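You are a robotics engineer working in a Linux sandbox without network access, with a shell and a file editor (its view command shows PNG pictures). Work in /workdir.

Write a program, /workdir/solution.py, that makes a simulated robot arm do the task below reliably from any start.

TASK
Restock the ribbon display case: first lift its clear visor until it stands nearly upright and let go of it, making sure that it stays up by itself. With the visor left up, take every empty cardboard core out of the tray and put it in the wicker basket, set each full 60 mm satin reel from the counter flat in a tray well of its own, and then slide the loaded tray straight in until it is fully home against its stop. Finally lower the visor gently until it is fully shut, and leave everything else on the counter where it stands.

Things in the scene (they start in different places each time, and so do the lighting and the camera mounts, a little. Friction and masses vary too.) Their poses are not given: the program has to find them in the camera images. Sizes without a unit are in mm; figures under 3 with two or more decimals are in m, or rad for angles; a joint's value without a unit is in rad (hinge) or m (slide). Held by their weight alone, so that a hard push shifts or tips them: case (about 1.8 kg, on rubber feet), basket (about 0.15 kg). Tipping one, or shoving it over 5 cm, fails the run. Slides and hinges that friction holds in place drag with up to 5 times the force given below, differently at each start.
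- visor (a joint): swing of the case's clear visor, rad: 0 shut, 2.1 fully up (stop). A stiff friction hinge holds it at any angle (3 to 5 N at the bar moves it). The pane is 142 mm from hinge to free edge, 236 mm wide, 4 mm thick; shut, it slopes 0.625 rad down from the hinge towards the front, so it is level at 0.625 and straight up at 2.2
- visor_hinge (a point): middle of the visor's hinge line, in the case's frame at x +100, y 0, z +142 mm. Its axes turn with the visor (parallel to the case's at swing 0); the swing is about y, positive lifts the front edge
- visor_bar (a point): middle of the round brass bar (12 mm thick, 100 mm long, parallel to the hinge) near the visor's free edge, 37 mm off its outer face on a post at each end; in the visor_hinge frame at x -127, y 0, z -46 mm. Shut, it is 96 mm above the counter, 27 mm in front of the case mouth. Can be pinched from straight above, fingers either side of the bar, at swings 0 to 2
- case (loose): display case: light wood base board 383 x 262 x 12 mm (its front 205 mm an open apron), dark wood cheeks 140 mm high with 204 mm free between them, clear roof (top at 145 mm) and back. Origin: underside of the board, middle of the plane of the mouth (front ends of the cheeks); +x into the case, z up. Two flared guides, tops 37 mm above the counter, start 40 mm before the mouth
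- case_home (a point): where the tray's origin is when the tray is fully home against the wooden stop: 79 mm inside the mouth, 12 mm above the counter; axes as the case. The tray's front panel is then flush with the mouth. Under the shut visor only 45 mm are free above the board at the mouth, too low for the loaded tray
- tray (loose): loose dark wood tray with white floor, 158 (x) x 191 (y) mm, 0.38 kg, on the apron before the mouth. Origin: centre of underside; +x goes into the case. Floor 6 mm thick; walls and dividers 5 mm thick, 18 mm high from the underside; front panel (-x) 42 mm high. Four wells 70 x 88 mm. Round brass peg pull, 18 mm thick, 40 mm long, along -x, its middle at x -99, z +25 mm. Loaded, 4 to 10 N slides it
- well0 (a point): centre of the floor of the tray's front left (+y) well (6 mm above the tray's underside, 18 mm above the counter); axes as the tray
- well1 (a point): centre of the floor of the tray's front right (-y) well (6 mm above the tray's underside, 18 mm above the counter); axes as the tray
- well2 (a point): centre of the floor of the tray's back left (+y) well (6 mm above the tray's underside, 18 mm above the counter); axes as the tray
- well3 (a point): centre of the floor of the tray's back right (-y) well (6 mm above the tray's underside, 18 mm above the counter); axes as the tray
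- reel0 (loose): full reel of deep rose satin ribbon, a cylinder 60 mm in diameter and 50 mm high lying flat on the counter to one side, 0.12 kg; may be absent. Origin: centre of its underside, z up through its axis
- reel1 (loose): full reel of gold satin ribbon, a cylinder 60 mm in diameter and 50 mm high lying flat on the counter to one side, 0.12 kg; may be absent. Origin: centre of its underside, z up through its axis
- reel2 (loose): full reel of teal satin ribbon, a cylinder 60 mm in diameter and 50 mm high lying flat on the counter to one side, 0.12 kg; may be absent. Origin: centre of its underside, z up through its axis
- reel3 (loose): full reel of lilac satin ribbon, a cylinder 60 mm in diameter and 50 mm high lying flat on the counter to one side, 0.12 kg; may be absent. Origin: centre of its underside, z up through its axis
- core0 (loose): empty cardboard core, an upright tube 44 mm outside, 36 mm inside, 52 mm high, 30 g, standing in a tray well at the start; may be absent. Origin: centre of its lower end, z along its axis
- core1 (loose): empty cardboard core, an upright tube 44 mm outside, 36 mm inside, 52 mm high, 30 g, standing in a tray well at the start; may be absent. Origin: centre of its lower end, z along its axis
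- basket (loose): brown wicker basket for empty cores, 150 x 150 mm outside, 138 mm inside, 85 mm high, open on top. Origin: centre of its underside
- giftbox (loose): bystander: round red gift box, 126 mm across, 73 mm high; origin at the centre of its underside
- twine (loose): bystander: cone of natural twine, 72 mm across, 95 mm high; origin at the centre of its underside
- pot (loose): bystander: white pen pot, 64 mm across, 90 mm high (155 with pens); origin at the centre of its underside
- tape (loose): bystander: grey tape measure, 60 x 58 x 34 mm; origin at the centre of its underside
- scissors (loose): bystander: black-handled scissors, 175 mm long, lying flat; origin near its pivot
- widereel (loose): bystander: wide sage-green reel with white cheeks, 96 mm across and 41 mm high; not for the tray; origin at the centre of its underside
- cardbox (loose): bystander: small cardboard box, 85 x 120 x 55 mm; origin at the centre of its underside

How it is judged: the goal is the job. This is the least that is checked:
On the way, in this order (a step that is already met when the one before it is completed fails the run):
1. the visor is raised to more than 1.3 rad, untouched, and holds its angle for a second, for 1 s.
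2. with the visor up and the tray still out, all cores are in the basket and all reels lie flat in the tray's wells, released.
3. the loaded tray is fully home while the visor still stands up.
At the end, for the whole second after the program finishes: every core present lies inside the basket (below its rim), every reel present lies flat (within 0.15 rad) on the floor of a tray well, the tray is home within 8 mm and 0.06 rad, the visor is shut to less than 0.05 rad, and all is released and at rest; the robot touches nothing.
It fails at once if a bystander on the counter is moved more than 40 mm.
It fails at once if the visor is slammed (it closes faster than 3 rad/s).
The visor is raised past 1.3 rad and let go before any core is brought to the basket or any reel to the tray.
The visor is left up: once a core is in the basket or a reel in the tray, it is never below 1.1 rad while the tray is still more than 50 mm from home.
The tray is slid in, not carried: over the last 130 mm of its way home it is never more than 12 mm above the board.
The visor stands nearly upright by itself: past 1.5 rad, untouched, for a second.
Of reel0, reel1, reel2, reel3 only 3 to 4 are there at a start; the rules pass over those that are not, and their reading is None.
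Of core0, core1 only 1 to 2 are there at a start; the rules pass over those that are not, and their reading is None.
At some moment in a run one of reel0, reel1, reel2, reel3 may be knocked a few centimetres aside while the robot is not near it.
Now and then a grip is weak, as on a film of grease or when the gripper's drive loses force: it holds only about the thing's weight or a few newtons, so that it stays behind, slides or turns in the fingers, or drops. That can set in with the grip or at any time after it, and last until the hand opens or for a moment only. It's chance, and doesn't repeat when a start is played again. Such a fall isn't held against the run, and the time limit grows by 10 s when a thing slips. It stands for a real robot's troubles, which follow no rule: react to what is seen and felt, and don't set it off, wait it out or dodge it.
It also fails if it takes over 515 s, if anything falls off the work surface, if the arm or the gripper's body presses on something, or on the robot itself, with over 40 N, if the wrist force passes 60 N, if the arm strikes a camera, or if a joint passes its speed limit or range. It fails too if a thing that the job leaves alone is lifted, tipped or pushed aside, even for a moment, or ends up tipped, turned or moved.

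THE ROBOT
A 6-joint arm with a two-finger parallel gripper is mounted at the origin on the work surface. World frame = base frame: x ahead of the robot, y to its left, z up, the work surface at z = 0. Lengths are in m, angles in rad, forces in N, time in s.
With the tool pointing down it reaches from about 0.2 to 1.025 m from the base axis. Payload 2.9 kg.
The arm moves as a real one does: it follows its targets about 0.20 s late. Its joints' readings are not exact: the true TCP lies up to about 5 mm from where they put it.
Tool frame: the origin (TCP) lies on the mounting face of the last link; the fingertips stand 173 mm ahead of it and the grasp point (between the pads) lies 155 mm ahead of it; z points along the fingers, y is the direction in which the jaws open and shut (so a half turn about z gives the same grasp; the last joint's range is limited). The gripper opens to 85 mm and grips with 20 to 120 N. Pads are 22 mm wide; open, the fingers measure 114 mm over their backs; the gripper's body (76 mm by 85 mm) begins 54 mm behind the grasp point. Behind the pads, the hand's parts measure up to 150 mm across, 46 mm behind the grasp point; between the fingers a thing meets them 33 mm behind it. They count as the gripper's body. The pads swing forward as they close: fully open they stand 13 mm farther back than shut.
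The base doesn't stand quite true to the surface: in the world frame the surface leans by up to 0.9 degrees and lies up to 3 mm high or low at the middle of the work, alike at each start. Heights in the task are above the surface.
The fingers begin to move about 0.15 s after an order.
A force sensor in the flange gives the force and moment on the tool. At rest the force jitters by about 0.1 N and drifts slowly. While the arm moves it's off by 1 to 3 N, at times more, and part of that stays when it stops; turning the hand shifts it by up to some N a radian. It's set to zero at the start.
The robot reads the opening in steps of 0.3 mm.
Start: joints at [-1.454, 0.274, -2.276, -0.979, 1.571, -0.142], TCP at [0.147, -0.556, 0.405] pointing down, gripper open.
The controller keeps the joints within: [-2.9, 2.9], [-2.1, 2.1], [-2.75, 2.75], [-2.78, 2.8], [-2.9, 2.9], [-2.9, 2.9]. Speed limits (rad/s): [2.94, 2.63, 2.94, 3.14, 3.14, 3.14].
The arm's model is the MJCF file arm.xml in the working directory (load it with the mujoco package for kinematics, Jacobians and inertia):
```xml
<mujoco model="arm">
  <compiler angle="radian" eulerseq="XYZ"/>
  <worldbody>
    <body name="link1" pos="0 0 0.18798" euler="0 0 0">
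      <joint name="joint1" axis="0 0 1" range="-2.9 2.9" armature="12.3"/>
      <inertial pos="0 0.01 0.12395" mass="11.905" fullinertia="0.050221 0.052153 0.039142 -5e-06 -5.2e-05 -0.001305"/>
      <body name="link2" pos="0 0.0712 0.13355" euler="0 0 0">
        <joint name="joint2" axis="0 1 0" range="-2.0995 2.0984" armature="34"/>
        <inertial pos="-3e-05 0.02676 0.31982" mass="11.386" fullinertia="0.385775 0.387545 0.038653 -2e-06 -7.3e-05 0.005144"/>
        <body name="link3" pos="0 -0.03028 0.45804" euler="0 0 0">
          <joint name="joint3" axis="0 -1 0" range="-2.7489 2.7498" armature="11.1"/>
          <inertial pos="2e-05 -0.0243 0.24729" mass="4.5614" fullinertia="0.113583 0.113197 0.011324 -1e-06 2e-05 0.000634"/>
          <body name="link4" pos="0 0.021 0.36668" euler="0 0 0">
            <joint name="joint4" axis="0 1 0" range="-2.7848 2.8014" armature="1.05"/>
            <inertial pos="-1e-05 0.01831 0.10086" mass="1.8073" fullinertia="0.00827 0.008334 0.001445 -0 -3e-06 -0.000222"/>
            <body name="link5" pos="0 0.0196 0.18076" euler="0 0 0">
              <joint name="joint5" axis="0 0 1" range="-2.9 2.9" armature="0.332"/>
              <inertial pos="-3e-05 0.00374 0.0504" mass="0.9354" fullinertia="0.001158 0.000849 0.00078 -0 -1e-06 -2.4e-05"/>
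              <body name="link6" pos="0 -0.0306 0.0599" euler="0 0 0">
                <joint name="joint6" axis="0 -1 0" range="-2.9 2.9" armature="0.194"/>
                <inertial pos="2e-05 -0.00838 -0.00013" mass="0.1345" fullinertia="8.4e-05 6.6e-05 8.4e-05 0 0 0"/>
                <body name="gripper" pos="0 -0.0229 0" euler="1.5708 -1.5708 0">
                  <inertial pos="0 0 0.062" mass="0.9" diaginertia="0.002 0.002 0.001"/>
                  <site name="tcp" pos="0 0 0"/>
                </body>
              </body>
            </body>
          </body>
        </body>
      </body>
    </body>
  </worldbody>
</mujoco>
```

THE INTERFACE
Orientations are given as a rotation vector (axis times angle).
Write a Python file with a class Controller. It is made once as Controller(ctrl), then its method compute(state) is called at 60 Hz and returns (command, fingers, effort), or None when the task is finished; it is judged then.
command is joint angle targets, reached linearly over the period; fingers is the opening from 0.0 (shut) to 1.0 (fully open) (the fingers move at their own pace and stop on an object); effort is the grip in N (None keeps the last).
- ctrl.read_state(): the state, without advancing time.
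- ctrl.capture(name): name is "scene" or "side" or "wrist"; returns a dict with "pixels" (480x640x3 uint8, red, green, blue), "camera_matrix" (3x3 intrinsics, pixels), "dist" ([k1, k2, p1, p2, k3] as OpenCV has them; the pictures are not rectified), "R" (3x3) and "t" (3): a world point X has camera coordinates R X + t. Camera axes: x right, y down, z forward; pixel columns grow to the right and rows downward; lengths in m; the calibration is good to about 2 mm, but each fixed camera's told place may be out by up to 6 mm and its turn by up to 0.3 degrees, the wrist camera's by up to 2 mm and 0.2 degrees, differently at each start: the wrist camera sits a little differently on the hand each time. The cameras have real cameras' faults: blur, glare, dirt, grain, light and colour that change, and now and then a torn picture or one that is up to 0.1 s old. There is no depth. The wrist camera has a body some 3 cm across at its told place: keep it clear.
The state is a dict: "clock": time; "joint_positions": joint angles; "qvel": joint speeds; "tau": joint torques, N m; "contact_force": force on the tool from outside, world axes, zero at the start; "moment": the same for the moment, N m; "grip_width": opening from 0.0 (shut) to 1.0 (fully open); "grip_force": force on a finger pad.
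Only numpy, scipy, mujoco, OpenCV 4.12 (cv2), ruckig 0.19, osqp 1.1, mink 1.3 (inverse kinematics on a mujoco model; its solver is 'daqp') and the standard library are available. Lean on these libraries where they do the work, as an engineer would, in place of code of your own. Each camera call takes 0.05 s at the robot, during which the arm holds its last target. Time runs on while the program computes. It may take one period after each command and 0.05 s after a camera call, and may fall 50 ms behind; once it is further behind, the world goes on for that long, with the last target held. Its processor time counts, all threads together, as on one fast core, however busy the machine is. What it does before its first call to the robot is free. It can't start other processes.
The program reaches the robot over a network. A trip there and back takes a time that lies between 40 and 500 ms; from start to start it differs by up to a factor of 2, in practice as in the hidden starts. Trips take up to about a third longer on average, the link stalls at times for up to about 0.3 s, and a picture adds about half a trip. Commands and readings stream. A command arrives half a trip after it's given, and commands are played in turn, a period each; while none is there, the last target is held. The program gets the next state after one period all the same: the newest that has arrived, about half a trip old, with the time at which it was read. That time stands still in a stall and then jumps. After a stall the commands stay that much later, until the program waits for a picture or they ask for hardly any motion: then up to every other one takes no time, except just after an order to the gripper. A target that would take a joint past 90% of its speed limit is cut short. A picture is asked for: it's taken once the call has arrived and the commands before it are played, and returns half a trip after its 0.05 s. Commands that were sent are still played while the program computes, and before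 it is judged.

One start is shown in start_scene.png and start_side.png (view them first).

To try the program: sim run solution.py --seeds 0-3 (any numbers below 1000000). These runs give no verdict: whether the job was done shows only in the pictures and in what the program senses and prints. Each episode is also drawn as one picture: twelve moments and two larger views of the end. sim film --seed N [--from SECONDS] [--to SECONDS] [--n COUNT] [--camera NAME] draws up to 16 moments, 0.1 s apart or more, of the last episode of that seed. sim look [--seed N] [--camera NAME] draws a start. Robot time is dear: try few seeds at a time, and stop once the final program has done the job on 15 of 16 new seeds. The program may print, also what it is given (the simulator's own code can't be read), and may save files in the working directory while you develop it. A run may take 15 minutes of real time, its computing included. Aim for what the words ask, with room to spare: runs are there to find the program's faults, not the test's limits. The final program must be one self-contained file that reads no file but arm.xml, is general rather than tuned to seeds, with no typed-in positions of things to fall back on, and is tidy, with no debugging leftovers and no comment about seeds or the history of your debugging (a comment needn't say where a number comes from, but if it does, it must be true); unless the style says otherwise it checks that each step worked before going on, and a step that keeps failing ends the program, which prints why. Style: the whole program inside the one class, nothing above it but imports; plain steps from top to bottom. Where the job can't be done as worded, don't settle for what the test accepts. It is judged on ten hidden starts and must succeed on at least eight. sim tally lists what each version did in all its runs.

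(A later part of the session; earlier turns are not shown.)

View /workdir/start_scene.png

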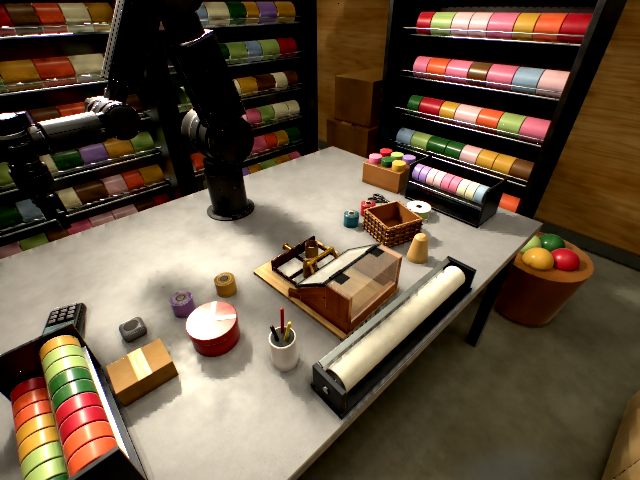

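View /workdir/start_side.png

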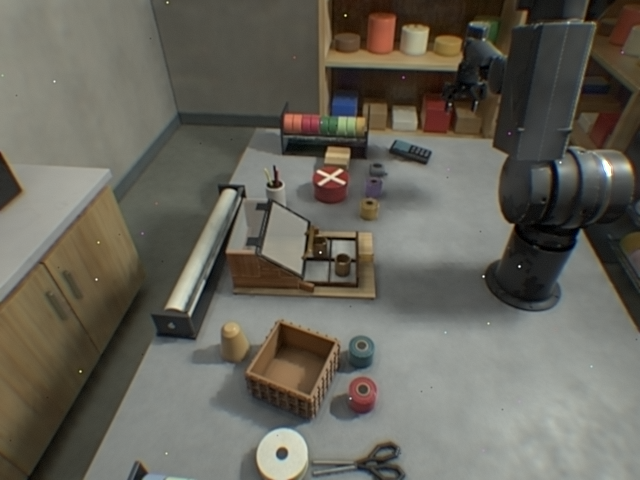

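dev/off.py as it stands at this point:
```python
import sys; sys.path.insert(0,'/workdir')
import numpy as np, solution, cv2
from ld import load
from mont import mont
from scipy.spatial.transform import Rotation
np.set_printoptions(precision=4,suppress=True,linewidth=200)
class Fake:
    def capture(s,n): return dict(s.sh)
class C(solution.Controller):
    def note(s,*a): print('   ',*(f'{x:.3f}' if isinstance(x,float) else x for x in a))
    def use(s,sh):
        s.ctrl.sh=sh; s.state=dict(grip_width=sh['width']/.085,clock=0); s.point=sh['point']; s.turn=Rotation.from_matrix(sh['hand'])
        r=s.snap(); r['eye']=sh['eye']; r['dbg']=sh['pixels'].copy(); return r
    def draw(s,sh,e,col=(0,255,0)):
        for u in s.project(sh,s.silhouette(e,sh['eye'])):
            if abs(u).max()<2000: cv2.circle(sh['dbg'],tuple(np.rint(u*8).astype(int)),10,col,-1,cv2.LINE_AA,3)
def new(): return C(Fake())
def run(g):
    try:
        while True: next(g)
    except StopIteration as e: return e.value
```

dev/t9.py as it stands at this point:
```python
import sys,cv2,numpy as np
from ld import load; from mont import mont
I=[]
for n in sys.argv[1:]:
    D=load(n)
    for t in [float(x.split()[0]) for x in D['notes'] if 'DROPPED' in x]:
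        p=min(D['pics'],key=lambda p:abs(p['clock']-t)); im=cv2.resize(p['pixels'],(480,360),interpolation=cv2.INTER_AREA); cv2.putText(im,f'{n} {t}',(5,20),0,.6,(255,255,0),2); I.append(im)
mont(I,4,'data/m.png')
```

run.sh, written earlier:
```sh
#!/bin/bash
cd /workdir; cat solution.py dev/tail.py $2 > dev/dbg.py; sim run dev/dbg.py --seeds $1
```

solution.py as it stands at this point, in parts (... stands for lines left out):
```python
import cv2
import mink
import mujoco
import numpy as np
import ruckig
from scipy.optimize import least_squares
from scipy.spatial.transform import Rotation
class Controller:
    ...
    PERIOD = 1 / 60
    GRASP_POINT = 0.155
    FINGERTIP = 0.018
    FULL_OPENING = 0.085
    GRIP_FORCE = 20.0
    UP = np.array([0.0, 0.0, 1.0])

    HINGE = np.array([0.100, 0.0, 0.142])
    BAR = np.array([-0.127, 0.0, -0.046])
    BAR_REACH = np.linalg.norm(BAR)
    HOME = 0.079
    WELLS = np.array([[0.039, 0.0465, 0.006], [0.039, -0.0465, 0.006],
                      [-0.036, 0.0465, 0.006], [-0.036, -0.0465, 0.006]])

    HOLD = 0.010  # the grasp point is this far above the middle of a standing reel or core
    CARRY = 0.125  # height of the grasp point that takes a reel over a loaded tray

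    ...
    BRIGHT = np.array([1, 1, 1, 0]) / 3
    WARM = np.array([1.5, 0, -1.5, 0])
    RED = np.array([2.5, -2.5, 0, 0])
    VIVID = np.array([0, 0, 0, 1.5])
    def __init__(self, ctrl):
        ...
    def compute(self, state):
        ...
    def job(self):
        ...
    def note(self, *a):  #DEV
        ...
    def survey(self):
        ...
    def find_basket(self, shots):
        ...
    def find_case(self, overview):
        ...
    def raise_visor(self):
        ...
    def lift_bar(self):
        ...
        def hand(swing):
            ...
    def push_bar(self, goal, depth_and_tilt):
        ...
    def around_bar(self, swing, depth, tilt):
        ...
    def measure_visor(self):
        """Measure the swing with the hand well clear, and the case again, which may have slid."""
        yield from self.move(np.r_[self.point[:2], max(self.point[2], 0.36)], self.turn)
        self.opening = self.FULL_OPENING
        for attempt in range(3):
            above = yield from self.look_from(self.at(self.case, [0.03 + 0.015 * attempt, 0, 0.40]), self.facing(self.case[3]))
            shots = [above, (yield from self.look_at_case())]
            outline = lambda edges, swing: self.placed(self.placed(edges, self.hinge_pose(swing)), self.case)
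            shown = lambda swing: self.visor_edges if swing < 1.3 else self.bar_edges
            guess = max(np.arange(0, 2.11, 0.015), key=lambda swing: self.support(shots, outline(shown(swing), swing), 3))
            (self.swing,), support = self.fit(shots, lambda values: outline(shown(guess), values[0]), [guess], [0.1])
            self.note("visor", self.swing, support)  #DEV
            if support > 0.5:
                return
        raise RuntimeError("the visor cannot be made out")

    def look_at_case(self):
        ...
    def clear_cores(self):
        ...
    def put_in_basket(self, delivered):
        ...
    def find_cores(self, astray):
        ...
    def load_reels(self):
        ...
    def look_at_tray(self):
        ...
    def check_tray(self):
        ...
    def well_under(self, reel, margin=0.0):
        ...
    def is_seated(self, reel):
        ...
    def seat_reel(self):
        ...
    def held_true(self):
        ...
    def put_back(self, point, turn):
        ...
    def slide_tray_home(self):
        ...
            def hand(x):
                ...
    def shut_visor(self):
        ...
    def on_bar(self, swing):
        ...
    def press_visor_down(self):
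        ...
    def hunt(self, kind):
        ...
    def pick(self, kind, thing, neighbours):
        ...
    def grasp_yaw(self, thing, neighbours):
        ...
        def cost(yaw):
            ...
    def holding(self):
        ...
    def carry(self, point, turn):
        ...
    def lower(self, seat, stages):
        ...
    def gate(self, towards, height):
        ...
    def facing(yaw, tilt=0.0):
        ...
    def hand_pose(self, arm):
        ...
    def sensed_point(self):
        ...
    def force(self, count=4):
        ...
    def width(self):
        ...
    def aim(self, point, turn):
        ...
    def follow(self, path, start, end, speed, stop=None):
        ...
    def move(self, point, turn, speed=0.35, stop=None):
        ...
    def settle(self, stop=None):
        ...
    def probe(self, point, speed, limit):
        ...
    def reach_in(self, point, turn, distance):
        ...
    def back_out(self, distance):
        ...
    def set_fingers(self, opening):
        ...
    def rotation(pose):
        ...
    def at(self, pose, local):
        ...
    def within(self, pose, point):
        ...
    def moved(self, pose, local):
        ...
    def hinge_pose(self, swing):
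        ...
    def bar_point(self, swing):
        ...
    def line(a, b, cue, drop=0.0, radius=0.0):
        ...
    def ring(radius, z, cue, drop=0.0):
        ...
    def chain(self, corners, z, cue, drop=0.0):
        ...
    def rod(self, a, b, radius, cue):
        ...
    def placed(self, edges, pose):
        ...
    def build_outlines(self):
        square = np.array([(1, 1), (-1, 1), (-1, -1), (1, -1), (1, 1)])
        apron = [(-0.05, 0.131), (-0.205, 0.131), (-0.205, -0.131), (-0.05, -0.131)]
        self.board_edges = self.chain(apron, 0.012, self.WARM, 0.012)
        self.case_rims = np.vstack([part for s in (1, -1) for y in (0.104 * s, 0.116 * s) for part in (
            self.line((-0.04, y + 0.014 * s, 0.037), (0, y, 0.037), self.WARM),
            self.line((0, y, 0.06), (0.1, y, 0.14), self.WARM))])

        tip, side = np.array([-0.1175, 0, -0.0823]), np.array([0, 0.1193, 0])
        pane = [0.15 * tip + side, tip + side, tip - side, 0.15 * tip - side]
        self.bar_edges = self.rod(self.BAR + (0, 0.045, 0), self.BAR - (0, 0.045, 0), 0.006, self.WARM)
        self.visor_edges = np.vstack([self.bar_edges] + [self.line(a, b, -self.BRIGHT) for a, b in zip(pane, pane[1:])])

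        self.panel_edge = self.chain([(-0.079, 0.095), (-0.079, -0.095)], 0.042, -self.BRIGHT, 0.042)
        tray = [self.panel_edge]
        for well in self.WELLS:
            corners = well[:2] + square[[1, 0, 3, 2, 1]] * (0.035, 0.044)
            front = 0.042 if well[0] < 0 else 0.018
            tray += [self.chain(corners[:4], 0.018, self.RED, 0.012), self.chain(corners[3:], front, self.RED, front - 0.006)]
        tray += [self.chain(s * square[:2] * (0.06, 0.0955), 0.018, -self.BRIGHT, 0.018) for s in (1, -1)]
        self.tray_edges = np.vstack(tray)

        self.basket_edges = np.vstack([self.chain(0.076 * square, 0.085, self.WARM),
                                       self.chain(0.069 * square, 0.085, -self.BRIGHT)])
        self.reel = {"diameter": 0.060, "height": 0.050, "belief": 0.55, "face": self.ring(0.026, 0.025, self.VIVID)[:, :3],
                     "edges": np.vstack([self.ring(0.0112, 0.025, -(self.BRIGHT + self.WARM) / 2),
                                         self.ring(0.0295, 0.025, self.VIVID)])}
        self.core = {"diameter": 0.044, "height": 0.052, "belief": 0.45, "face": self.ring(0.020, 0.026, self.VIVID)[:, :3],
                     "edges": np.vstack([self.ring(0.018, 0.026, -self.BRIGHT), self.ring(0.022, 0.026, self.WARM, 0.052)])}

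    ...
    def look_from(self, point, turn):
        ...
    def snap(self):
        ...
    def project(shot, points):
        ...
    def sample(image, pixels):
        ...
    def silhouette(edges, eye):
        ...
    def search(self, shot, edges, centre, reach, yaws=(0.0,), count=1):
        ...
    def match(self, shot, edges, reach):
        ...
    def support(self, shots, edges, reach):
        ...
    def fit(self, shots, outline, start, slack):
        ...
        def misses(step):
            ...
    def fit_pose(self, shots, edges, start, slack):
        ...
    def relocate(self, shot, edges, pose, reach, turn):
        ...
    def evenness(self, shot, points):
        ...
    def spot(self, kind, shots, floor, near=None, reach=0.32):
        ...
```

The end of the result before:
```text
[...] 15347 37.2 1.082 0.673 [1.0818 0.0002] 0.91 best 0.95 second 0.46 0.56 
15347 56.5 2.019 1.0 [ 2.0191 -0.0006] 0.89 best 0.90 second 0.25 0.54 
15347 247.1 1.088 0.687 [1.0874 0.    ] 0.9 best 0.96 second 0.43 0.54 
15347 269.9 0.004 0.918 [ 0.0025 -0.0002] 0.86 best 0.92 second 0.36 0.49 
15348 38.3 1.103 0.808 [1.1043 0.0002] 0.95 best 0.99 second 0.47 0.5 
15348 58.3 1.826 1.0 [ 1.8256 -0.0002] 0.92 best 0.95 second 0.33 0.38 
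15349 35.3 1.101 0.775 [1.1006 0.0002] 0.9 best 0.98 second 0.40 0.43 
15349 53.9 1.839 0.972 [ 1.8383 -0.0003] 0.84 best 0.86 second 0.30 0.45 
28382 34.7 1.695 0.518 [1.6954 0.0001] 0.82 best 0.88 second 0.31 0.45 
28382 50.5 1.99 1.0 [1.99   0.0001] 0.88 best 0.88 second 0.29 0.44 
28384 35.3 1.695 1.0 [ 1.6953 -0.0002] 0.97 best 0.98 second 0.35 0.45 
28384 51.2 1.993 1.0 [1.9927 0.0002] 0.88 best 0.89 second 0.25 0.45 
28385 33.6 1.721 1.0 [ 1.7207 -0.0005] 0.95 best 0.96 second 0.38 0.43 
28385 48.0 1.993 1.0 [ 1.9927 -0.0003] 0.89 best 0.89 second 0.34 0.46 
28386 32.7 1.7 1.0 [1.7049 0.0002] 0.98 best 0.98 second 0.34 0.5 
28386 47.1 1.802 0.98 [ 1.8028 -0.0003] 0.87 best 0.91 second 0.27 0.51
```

```bash
cd /workdir && python - <<'E'
s=open('solution.py').read()
a=s.index("            outline = lambda edges, swing:"); b=s.index('            self.note("visor"')
s=s[:a]+'''            outline = lambda values: self.placed(self.placed(self.visor_edges, self.hinge_pose(values[0])), self.case)
            guess = max(np.arange(0, 2.11, 0.015), key=lambda swing: self.support(shots, outline([swing]), 6))
            (self.swing,), support = self.fit(shots, outline, [guess], [0.1])
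'''+s[b:]
a=s.index("        tip, side = np.array([-0.1175"); b=s.index("        self.panel_edge =")
s=s[:a]+'''        tip, side = np.array([-0.112, 0, -0.081]), np.array([0, 0.1155, 0])
        bar = self.rod(self.BAR + (0, 0.045, 0), self.BAR - (0, 0.045, 0), 0.006, self.WARM)
        frame = [self.rod(0.3 * tip + s * side, 0.9 * tip + s * side, 0.0047, -self.BRIGHT) for s in (1, -1)]
        self.visor_edges = np.vstack([bar, bar, *frame, self.rod(tip + 0.9 * side, tip - 0.9 * side, 0.0055, -self.BRIGHT)])

'''+s[b:]
s=s.replace("    BAR_REACH = np.linalg.norm(BAR)\n","")
open('solution.py','w').write(s)
E
cat > dev/t12.py <<'E'
from off import *
import re
for n in [32391,32394,32395,32397,5611,5614,5616,5617,15346,15347,15348,15349]:
    D=load(n); s=new(); P=D['pics'][3:6]; it=iter(P)
    def use(p):
        p=dict(p); p['eye']=-p['R'].T@p['t']; return s.use(p)
    def lf(*a):
        return use(next(it)); yield
    s.look_from=lf
    print([x for x in D['notes'] if ' case [' in x][0]); run(s.find_case(use(D['pics'][1])))
p=D['pics'][4]; print('cam in hand',p['hand'].T@(p['eye']-p['point']), p['hand'].T@p['R'].T, p['camera_matrix'])
E
python dev/t12.py; python dev/t9.py 32391 32394 32395 32397
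```

View /workdir/data/m.png

```text
  16.6 case [ 0.6202  0.0369 -0.0042  0.112   0.0156 -0.0032] 0.924 [-0.0006 -0.0005  0.    ]
    case [ 0.6199  0.0369 -0.0059  0.1119  0.0214 -0.0044] 0.917 [-0.0009 -0.0005  0.    ]
  18.1 case [ 0.6372  0.0106 -0.0038  0.1162  0.0129 -0.0026] 0.934 [0.0009 0.0008 0.    ]
    case [ 0.637   0.0105 -0.0048  0.1161  0.0165 -0.0015] 0.928 [0.0008 0.0007 0.    ]
  18.0 case [ 0.6432 -0.017  -0.0055 -0.1153  0.0136 -0.0062] 0.899 [-0.0011 -0.0019  0.    ]
    case [ 0.643  -0.0169 -0.0063 -0.1157  0.0169 -0.0062] 0.914 [-0.0011 -0.0018  0.    ]
  17.4 case [ 0.6133  0.0029 -0.0049 -0.16    0.0141 -0.005 ] 0.914 [-0.0017  0.0011  0.    ]
    case [ 0.6131  0.0029 -0.0061 -0.1599  0.0181 -0.0051] 0.917 [-0.0019  0.0011  0.    ]
  20.0 case [ 0.6268  0.0347 -0.0042  0.1723  0.0149 -0.0014] 0.848 [-0.001  -0.0018  0.    ]
    case [ 0.6266  0.0347 -0.0053  0.1721  0.0187 -0.0019] 0.888 [-0.0011 -0.0017  0.    ]
  20.1 case [ 0.6118 -0.0151 -0.0037  0.04    0.0188 -0.0023] 0.952 [-0.0002 -0.0006  0.    ]
    case [ 0.6117 -0.0152 -0.0045  0.0399  0.0213 -0.0008] 0.944 [-0.0003 -0.0005  0.    ]
  19.9 case [ 0.6184 -0.0111 -0.0041 -0.1386  0.0126 -0.0054] 0.912 [-0.0014  0.0006  0.    ]
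    case [ 0.6182 -0.0111 -0.0051 -0.1385  0.0159 -0.0052] 0.913 [-0.0016  0.0006  0.    ]
  17.9 case [ 0.6312 -0.0151 -0.006  -0.1424  0.0129 -0.0053] 0.880 [ 0.0001 -0.0005  0.    ]
    case [ 0.631  -0.015  -0.007  -0.1425  0.0164 -0.0052] 0.910 [-0.     -0.0004  0.    ]
  17.4 case [ 0.6378  0.0245 -0.0056 -0.0683  0.0149 -0.0077] 0.953 [0.0014 0.0004 0.    ]
    case [ 0.6377  0.0245 -0.0061 -0.0685  0.0173 -0.0063] 0.920 [0.0014 0.0004 0.    ]
  17.2 case [ 0.636   0.0301 -0.0054  0.0383  0.0195 -0.0055] 0.961 [-0.0009 -0.0004  0.    ]
    case [ 0.6358  0.03   -0.0065  0.0381  0.0228 -0.0044] 0.929 [-0.001  -0.0004  0.    ]
  18.1 case [ 0.6307 -0.0243 -0.0034  0.0063  0.0156 -0.0027] 0.845 [-0.0004  0.0001  0.    ]
    case [ 0.6305 -0.0243 -0.0048  0.0062  0.02   -0.0023] 0.870 [-0.0006  0.0001  0.    ]
  16.8 case [ 0.6202  0.0369 -0.0041  0.1119  0.0155 -0.0031] 0.924 [-0.0005 -0.0005  0.    ]
    case [ 0.6199  0.0369 -0.0057  0.112   0.0208 -0.0044] 0.921 [-0.0008 -0.0005  0.    ]
cam in hand [ 0.0786 -0.0115 -0.1242] [[ 0.0016 -0.9522 -0.3054]
 [ 1.      0.0016  0.0005]
 [ 0.     -0.3054  0.9522]] [[605.5   0.  315.6]
 [  0.  605.5 248.2]
 [  0.    0.    1. ]]
```

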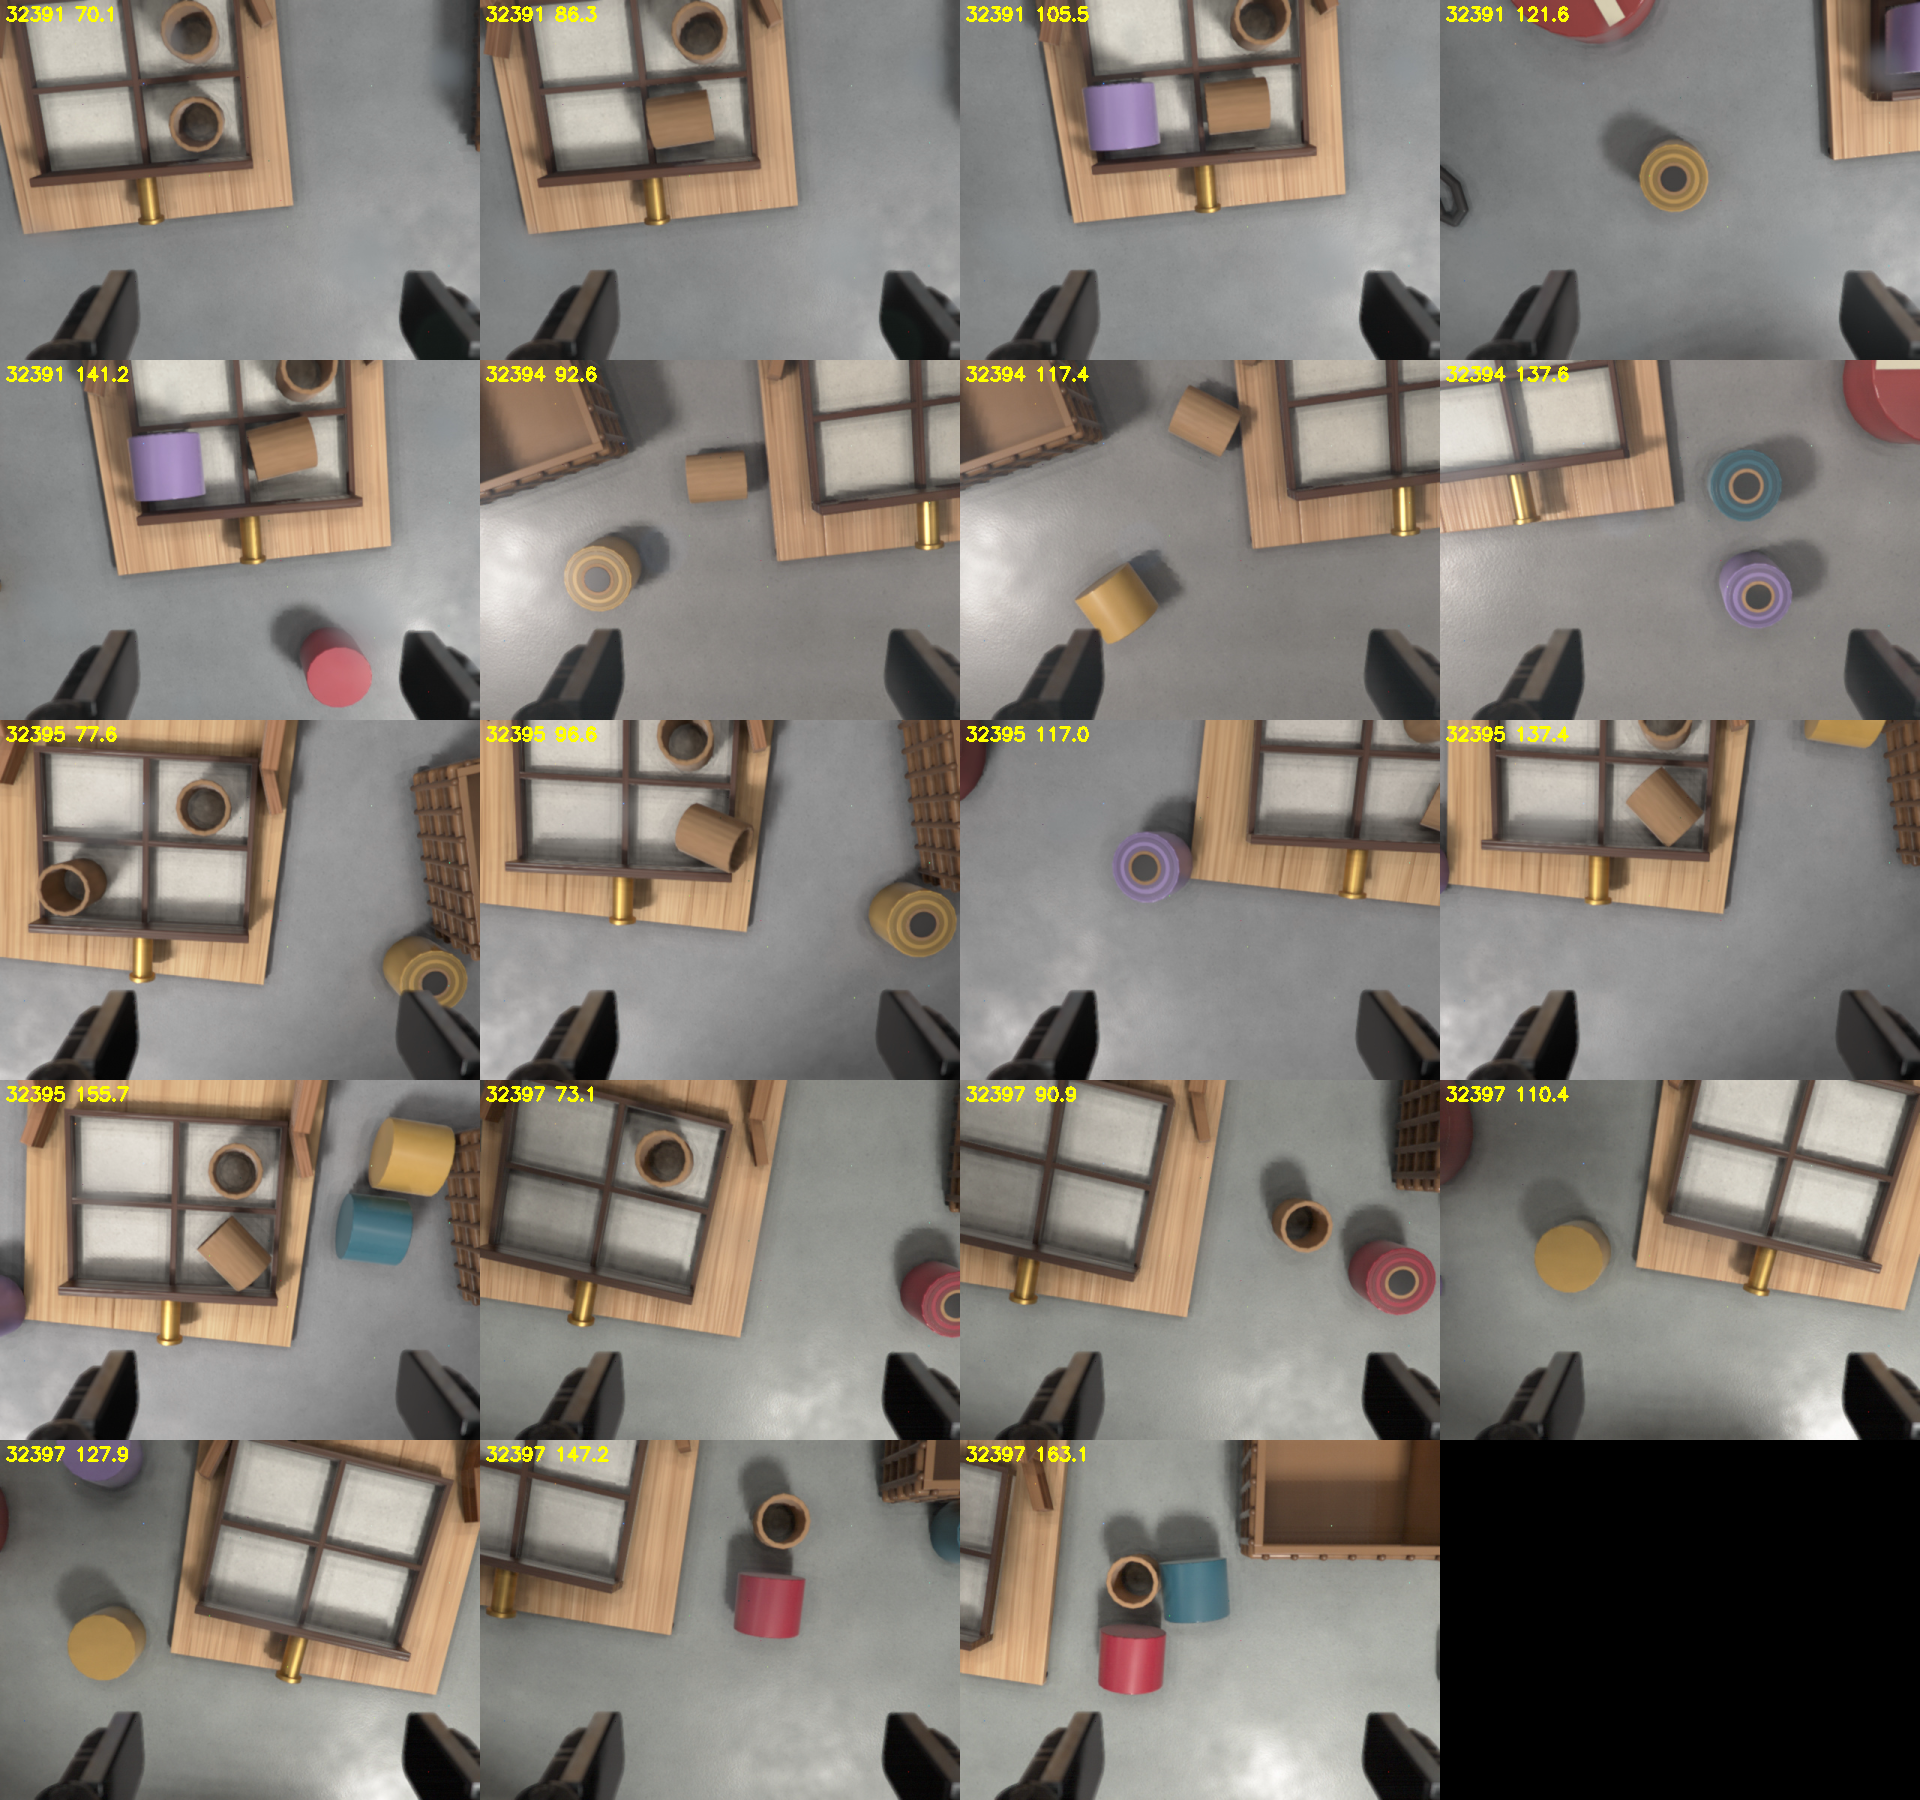

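```bash
cd /workdir && sed -i 's/np.array(\[0, 0.1155, 0\])/np.array([0, 0.115, 0])/' solution.py && python dev/t12.py | head -12 | cut -c1-110; time dev/run.sh 17-20 2>&1 | grep -v "case moved\| tray \[" | cut -c1-170
```

```text
  16.6 case [ 0.6202  0.0369 -0.0042  0.112   0.0156 -0.0032] 0.924 [-0.0006 -0.0005  0.    ]
    case [ 0.6201  0.0369 -0.0047  0.1119  0.0178 -0.0037] 0.919 [-0.0006 -0.0005  0.    ]
  18.1 case [ 0.6372  0.0106 -0.0038  0.1162  0.0129 -0.0026] 0.934 [0.0009 0.0008 0.    ]
    case [ 0.6371  0.0105 -0.004   0.1161  0.0138 -0.0019] 0.923 [0.0009 0.0007 0.    ]
  18.0 case [ 0.6432 -0.017  -0.0055 -0.1153  0.0136 -0.0062] 0.899 [-0.0011 -0.0019  0.    ]
    case [ 0.6431 -0.017  -0.0056 -0.1158  0.0145 -0.006 ] 0.914 [-0.001  -0.0019  0.    ]
  17.4 case [ 0.6133  0.0029 -0.0049 -0.16    0.0141 -0.005 ] 0.914 [-0.0017  0.0011  0.    ]
    case [ 0.6132  0.0028 -0.0054 -0.1601  0.0158 -0.0042] 0.914 [-0.0018  0.001   0.    ]
  20.0 case [ 0.6268  0.0347 -0.0042  0.1723  0.0149 -0.0014] 0.848 [-0.001  -0.0018  0.    ]
    case [ 0.6267  0.0347 -0.0045  0.172   0.0157 -0.0014] 0.888 [-0.0009 -0.0018  0.    ]
  20.1 case [ 0.6118 -0.0151 -0.0037  0.04    0.0188 -0.0023] 0.952 [-0.0002 -0.0006  0.    ]
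    case [ 0.6118 -0.0152 -0.0037  0.0397  0.0186 -0.0015] 0.939 [-0.0001 -0.0006  0.    ]
seed 17: stopped at 289.60 s: the force at the wrist passed 60 N (289.6 s, 4.7 s of it while the program computed)
  peaks (forces smoothed over 0.04 s; joint_speed as a share of its limit): {'wrist_N': 61.52, 'joint_speed': 0.64}
  printed:
    LOG data/run_9592.pkl
       7.5 basket [0.5742 0.3514 0.     0.0991 0.     0.    ] 0.755
      17.1 case [ 0.6393 -0.0207 -0.0035 -0.0395  0.0167 -0.0043] 0.894 [ 0.001  -0.0001  0.    ]
      17.1 reel count 3
      34.4 stroke 0.010 [ -0.3938  -0.4366 -18.1266]
      40.7 visor 1.689 0.992
      50.1 stroke 0.018 [-8.1042  0.8116  8.8618]
      56.4 visor 1.945 0.950
      62.8 thing [ 0.6028 -0.0803  0.038   0.      0.      0.    ] 0.906 -0.500
      66.7 grip 0.043
      77.0 delivered True [0.6021 0.3542 0.048 ] 0.043
      85.8 in tray
      93.0 thing [0.3783 0.2846 0.0226 0.     0.     0.    ] 0.983 0.000
      96.8 grip 0.059
     100.9 held -0.000 0.758 0.059
     108.5 placed 0 [0.0002 0.     0.0014] 0.059
     122.5 thing [ 0.4235 -0.2614  0.0289  0.      0.      0.    ] 0.639 0.000
     126.1 grip 0.059
     129.7 held 0.000 0.758 0.059
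     136.2 placed 1 [-0.0001  0.      0.0033] 0.059
     148.5 thing [ 0.4116 -0.3846  0.0296  0.      0.      0.    ] 1.000 0.000
     152.1 grip 0.059
     156.2 held 0.001 0.759 0.059
     158.6 placed 1 [-0.     -0.      0.0529] 0.059
     181.1 thing [ 0.4048 -0.3834  0.0297  0.      0.      0.    ] 1.000 0.000
     184.7 grip 0.059
     188.8 held 0.001 0.772 0.059
     191.2 placed 1 [ 0.     -0.      0.0529] 0.059
     213.8 thing [ 0.3978 -0.3826  0.0297  0.      0.      0.    ] 1.000 0.000
     217.4 grip 0.059
     221.6 held 0.001 0.742 0.059
     223.9 placed 1 [-0.     -0.      0.0528] 0.059
     246.6 thing [ 0.3906 -0.3817  0.0298  0.      0.      0.    ] 1.000 0.000
     250.2 grip 0.059
     254.3 held 0.001 0.768 0.059
     256.7 placed 1 [ 0.     -0.0001  0.0529] 0.059
     279.4 thing [ 0.3838 -0.3803  0.0301  0.      0.      0.    ] 1.000 0.000
     283.1 grip 0.059
     287.2 held 0.000 0.769 0.059
seed 18: ran (156.8 s, 3.31 s of it while the program computed)
  peaks (forces smoothed over 0.04 s; joint_speed as a share of its limit): {'wrist_N': 20.62, 'joint_speed': 0.64}
  printed:
    LOG data/run_9596.pkl
       8.2 basket [ 0.5662  0.3543  0.     -0.3259  0.      0.    ] 0.847
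      18.4 case [ 0.612  -0.021  -0.0035  0.0747  0.0166  0.0008] 0.865 [-0.0011  0.0001  0.    ]
      18.4 reel count 4
      36.7 stroke 0.010 [ -1.4267  -0.2712 -14.4937]
      43.5 visor 1.699 0.910
      53.5 stroke 0.018 [-7.804  -0.7692  8.3983]
      60.3 visor 1.982 0.801
      67.4 thing [0.5006 0.034  0.0388 0.     0.     0.    ] 0.752 0.000
      71.8 grip 0.044
      82.0 delivered True [0.5928 0.3454 0.048 ] 0.044
      91.4 in tray
      99.7 thing [0.4262 0.2786 0.0234 0.     0.     0.    ] 0.990 1.400
     104.1 grip 0.059
     107.9 held 0.001 0.631 0.059
     115.3 placed 0 [ 0.0002 -0.0001  0.0033] 0.059
     130.4 thing [0.3986 0.3358 0.0219 0.     0.     0.    ] 0.943 0.000
     134.8 grip 0.059
     139.4 held -0.001 0.423 0.059
     147.1 placed 1 [0.0001 0.     0.0029] 0.059
    Stopped at 154 s: the tray cannot be made out
seed 19: ran (261.55 s, 4.72 s of it while the program computed)
  peaks (forces smoothed over 0.04 s; joint_speed as a share of its limit): {'wrist_N': 27.98, 'joint_speed': 0.65}
  printed:
    LOG data/run_9595.pkl
       7.6 basket [ 0.5751 -0.3463  0.     -0.0354  0.      0.    ] 0.691
      17.1 case [ 0.6239  0.0328 -0.0046 -0.1508  0.0125 -0.0075] 0.936 [ 0.0003 -0.0012  0.    ]
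      17.1 reel count 4
      35.1 stroke 0.010 [-5.5031 -1.1576  0.8144]
      41.5 visor 1.739 0.973
      50.7 stroke 0.018 [-5.4073 -1.1304  5.0566]
      57.1 visor 1.995 0.923
      63.6 thing [0.5089 0.1127 0.0379 0.     0.     0.    ] 0.928 -0.200
      67.5 grip 0.044
      78.2 delivered True [ 0.6031 -0.3473  0.048 ] 0.044
      87.4 in tray
      94.5 thing [0.4104 0.2673 0.0209 0.     0.     0.    ] 0.967 -0.100
      98.4 grip 0.059
     102.0 held 0.000 0.742 0.059
     110.0 placed 0 [0.0001 0.     0.0008] 0.059
     120.2 thing [0.4227 0.3836 0.0196 0.     0.     0.    ] 0.984 -0.100
     124.2 grip 0.059
     128.6 held -0.000 0.750 0.059
     136.2 placed 1 [ 0.0001 -0.      0.0018] 0.059
     150.1 thing [ 0.3898 -0.2809  0.0279  0.      0.      0.    ] 0.952 -0.200
     153.8 grip 0.059
     157.6 held 0.001 0.759 0.059
     164.8 placed 3 [ 0.0001 -0.      0.0025] 0.059
     175.4 thing [ 0.4334 -0.3847  0.0287  0.      0.      0.    ] 0.977 -0.100
     179.1 grip 0.059
     183.9 held 0.001 0.806 0.059
     190.9 placed 2 [ 0.0002 -0.      0.0029] 0.059
     215.3 home True 2.362 [-0.0081 -0.      0.0434]
     218.6 tray in case [0.0808 0.0002 0.012 ] -0.000 0.596
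     229.7 stroke 0.018 [ 2.243  -0.2735  3.2206]
     236.3 visor 1.072 0.953
     253.9 shut True [-12.2547   2.7989  13.0064]
     259.2 visor 0.002 0.947
    Done at 259 s
seed 20: ran (245.15 s, 4.25 s of it while the program computed)
  peaks (forces smoothed over 0.04 s; joint_speed as a share of its limit): {'wrist_N': 33.99, 'joint_speed': 0.65}
  printed:
    LOG data/run_9593.pkl
       7.8 basket [ 0.565  -0.3719  0.     -0.383   0.      0.    ] 0.771
      17.8 case [ 0.6187  0.0006 -0.0042  0.0186  0.0163 -0.002 ] 0.919 [-0.0007 -0.0005  0.    ]
      17.8 reel count 3
      35.8 stroke 0.010 [  4.0766  -0.3922 -17.3281]
      42.4 visor 1.697 0.981
      52.3 stroke 0.018 [-7.9414  0.0797  8.7425]
      58.9 visor 1.950 0.888
      65.8 thing [ 0.5842 -0.0616  0.0369  0.      0.      0.    ] 0.948 -0.400
      70.0 grip 0.043
      80.2 delivered True [ 0.591  -0.3824  0.048 ] 0.043
      89.5 in tray
      97.1 thing [0.4193 0.2693 0.0209 0.     0.     0.    ] 0.945 0.100
     101.4 grip 0.059
     105.1 held -0.001 0.582 0.059
     113.6 placed 0 [ 0.0001 -0.      0.0007] 0.059
     124.5 thing [0.4243 0.391  0.0191 0.     0.     0.    ] 0.953 0.100
     128.8 grip 0.059
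     133.6 held -0.001 0.621 0.059
     141.7 placed 1 [ 0.0001 -0.      0.0014] 0.059
     156.5 thing [ 0.4147 -0.3715  0.0286  0.      0.      0.    ] 0.907 0.100
     160.6 grip 0.059
     164.4 held 0.000 0.853 0.059
     171.9 placed 3 [ 0.0001 -0.      0.0029] 0.059
     196.7 home True 2.639 [-0.0082  0.      0.0433]
     199.9 tray in case [ 0.0813 -0.0018  0.012 ] 0.000 0.718
     212.2 stroke 0.018 [3.1711 2.6491 5.1084]
     219.1 visor 1.098 0.990
     237.2 shut True [-12.555    4.4841  13.2406]
     242.7 visor 0.003 0.930
    Done at 243 s
seed 17 drawn, picture: /workdir/pics/film_60_17.png
seed 18 drawn, picture: /workdir/pics/film_60_18.png
seed 19 drawn, picture: /workdir/pics/film_60_19.png
seed 20 drawn, picture: /workdir/pics/film_60_20.png
4 run

real	5m30.838s
user	0m0.031s
sys	0m0.014s
```

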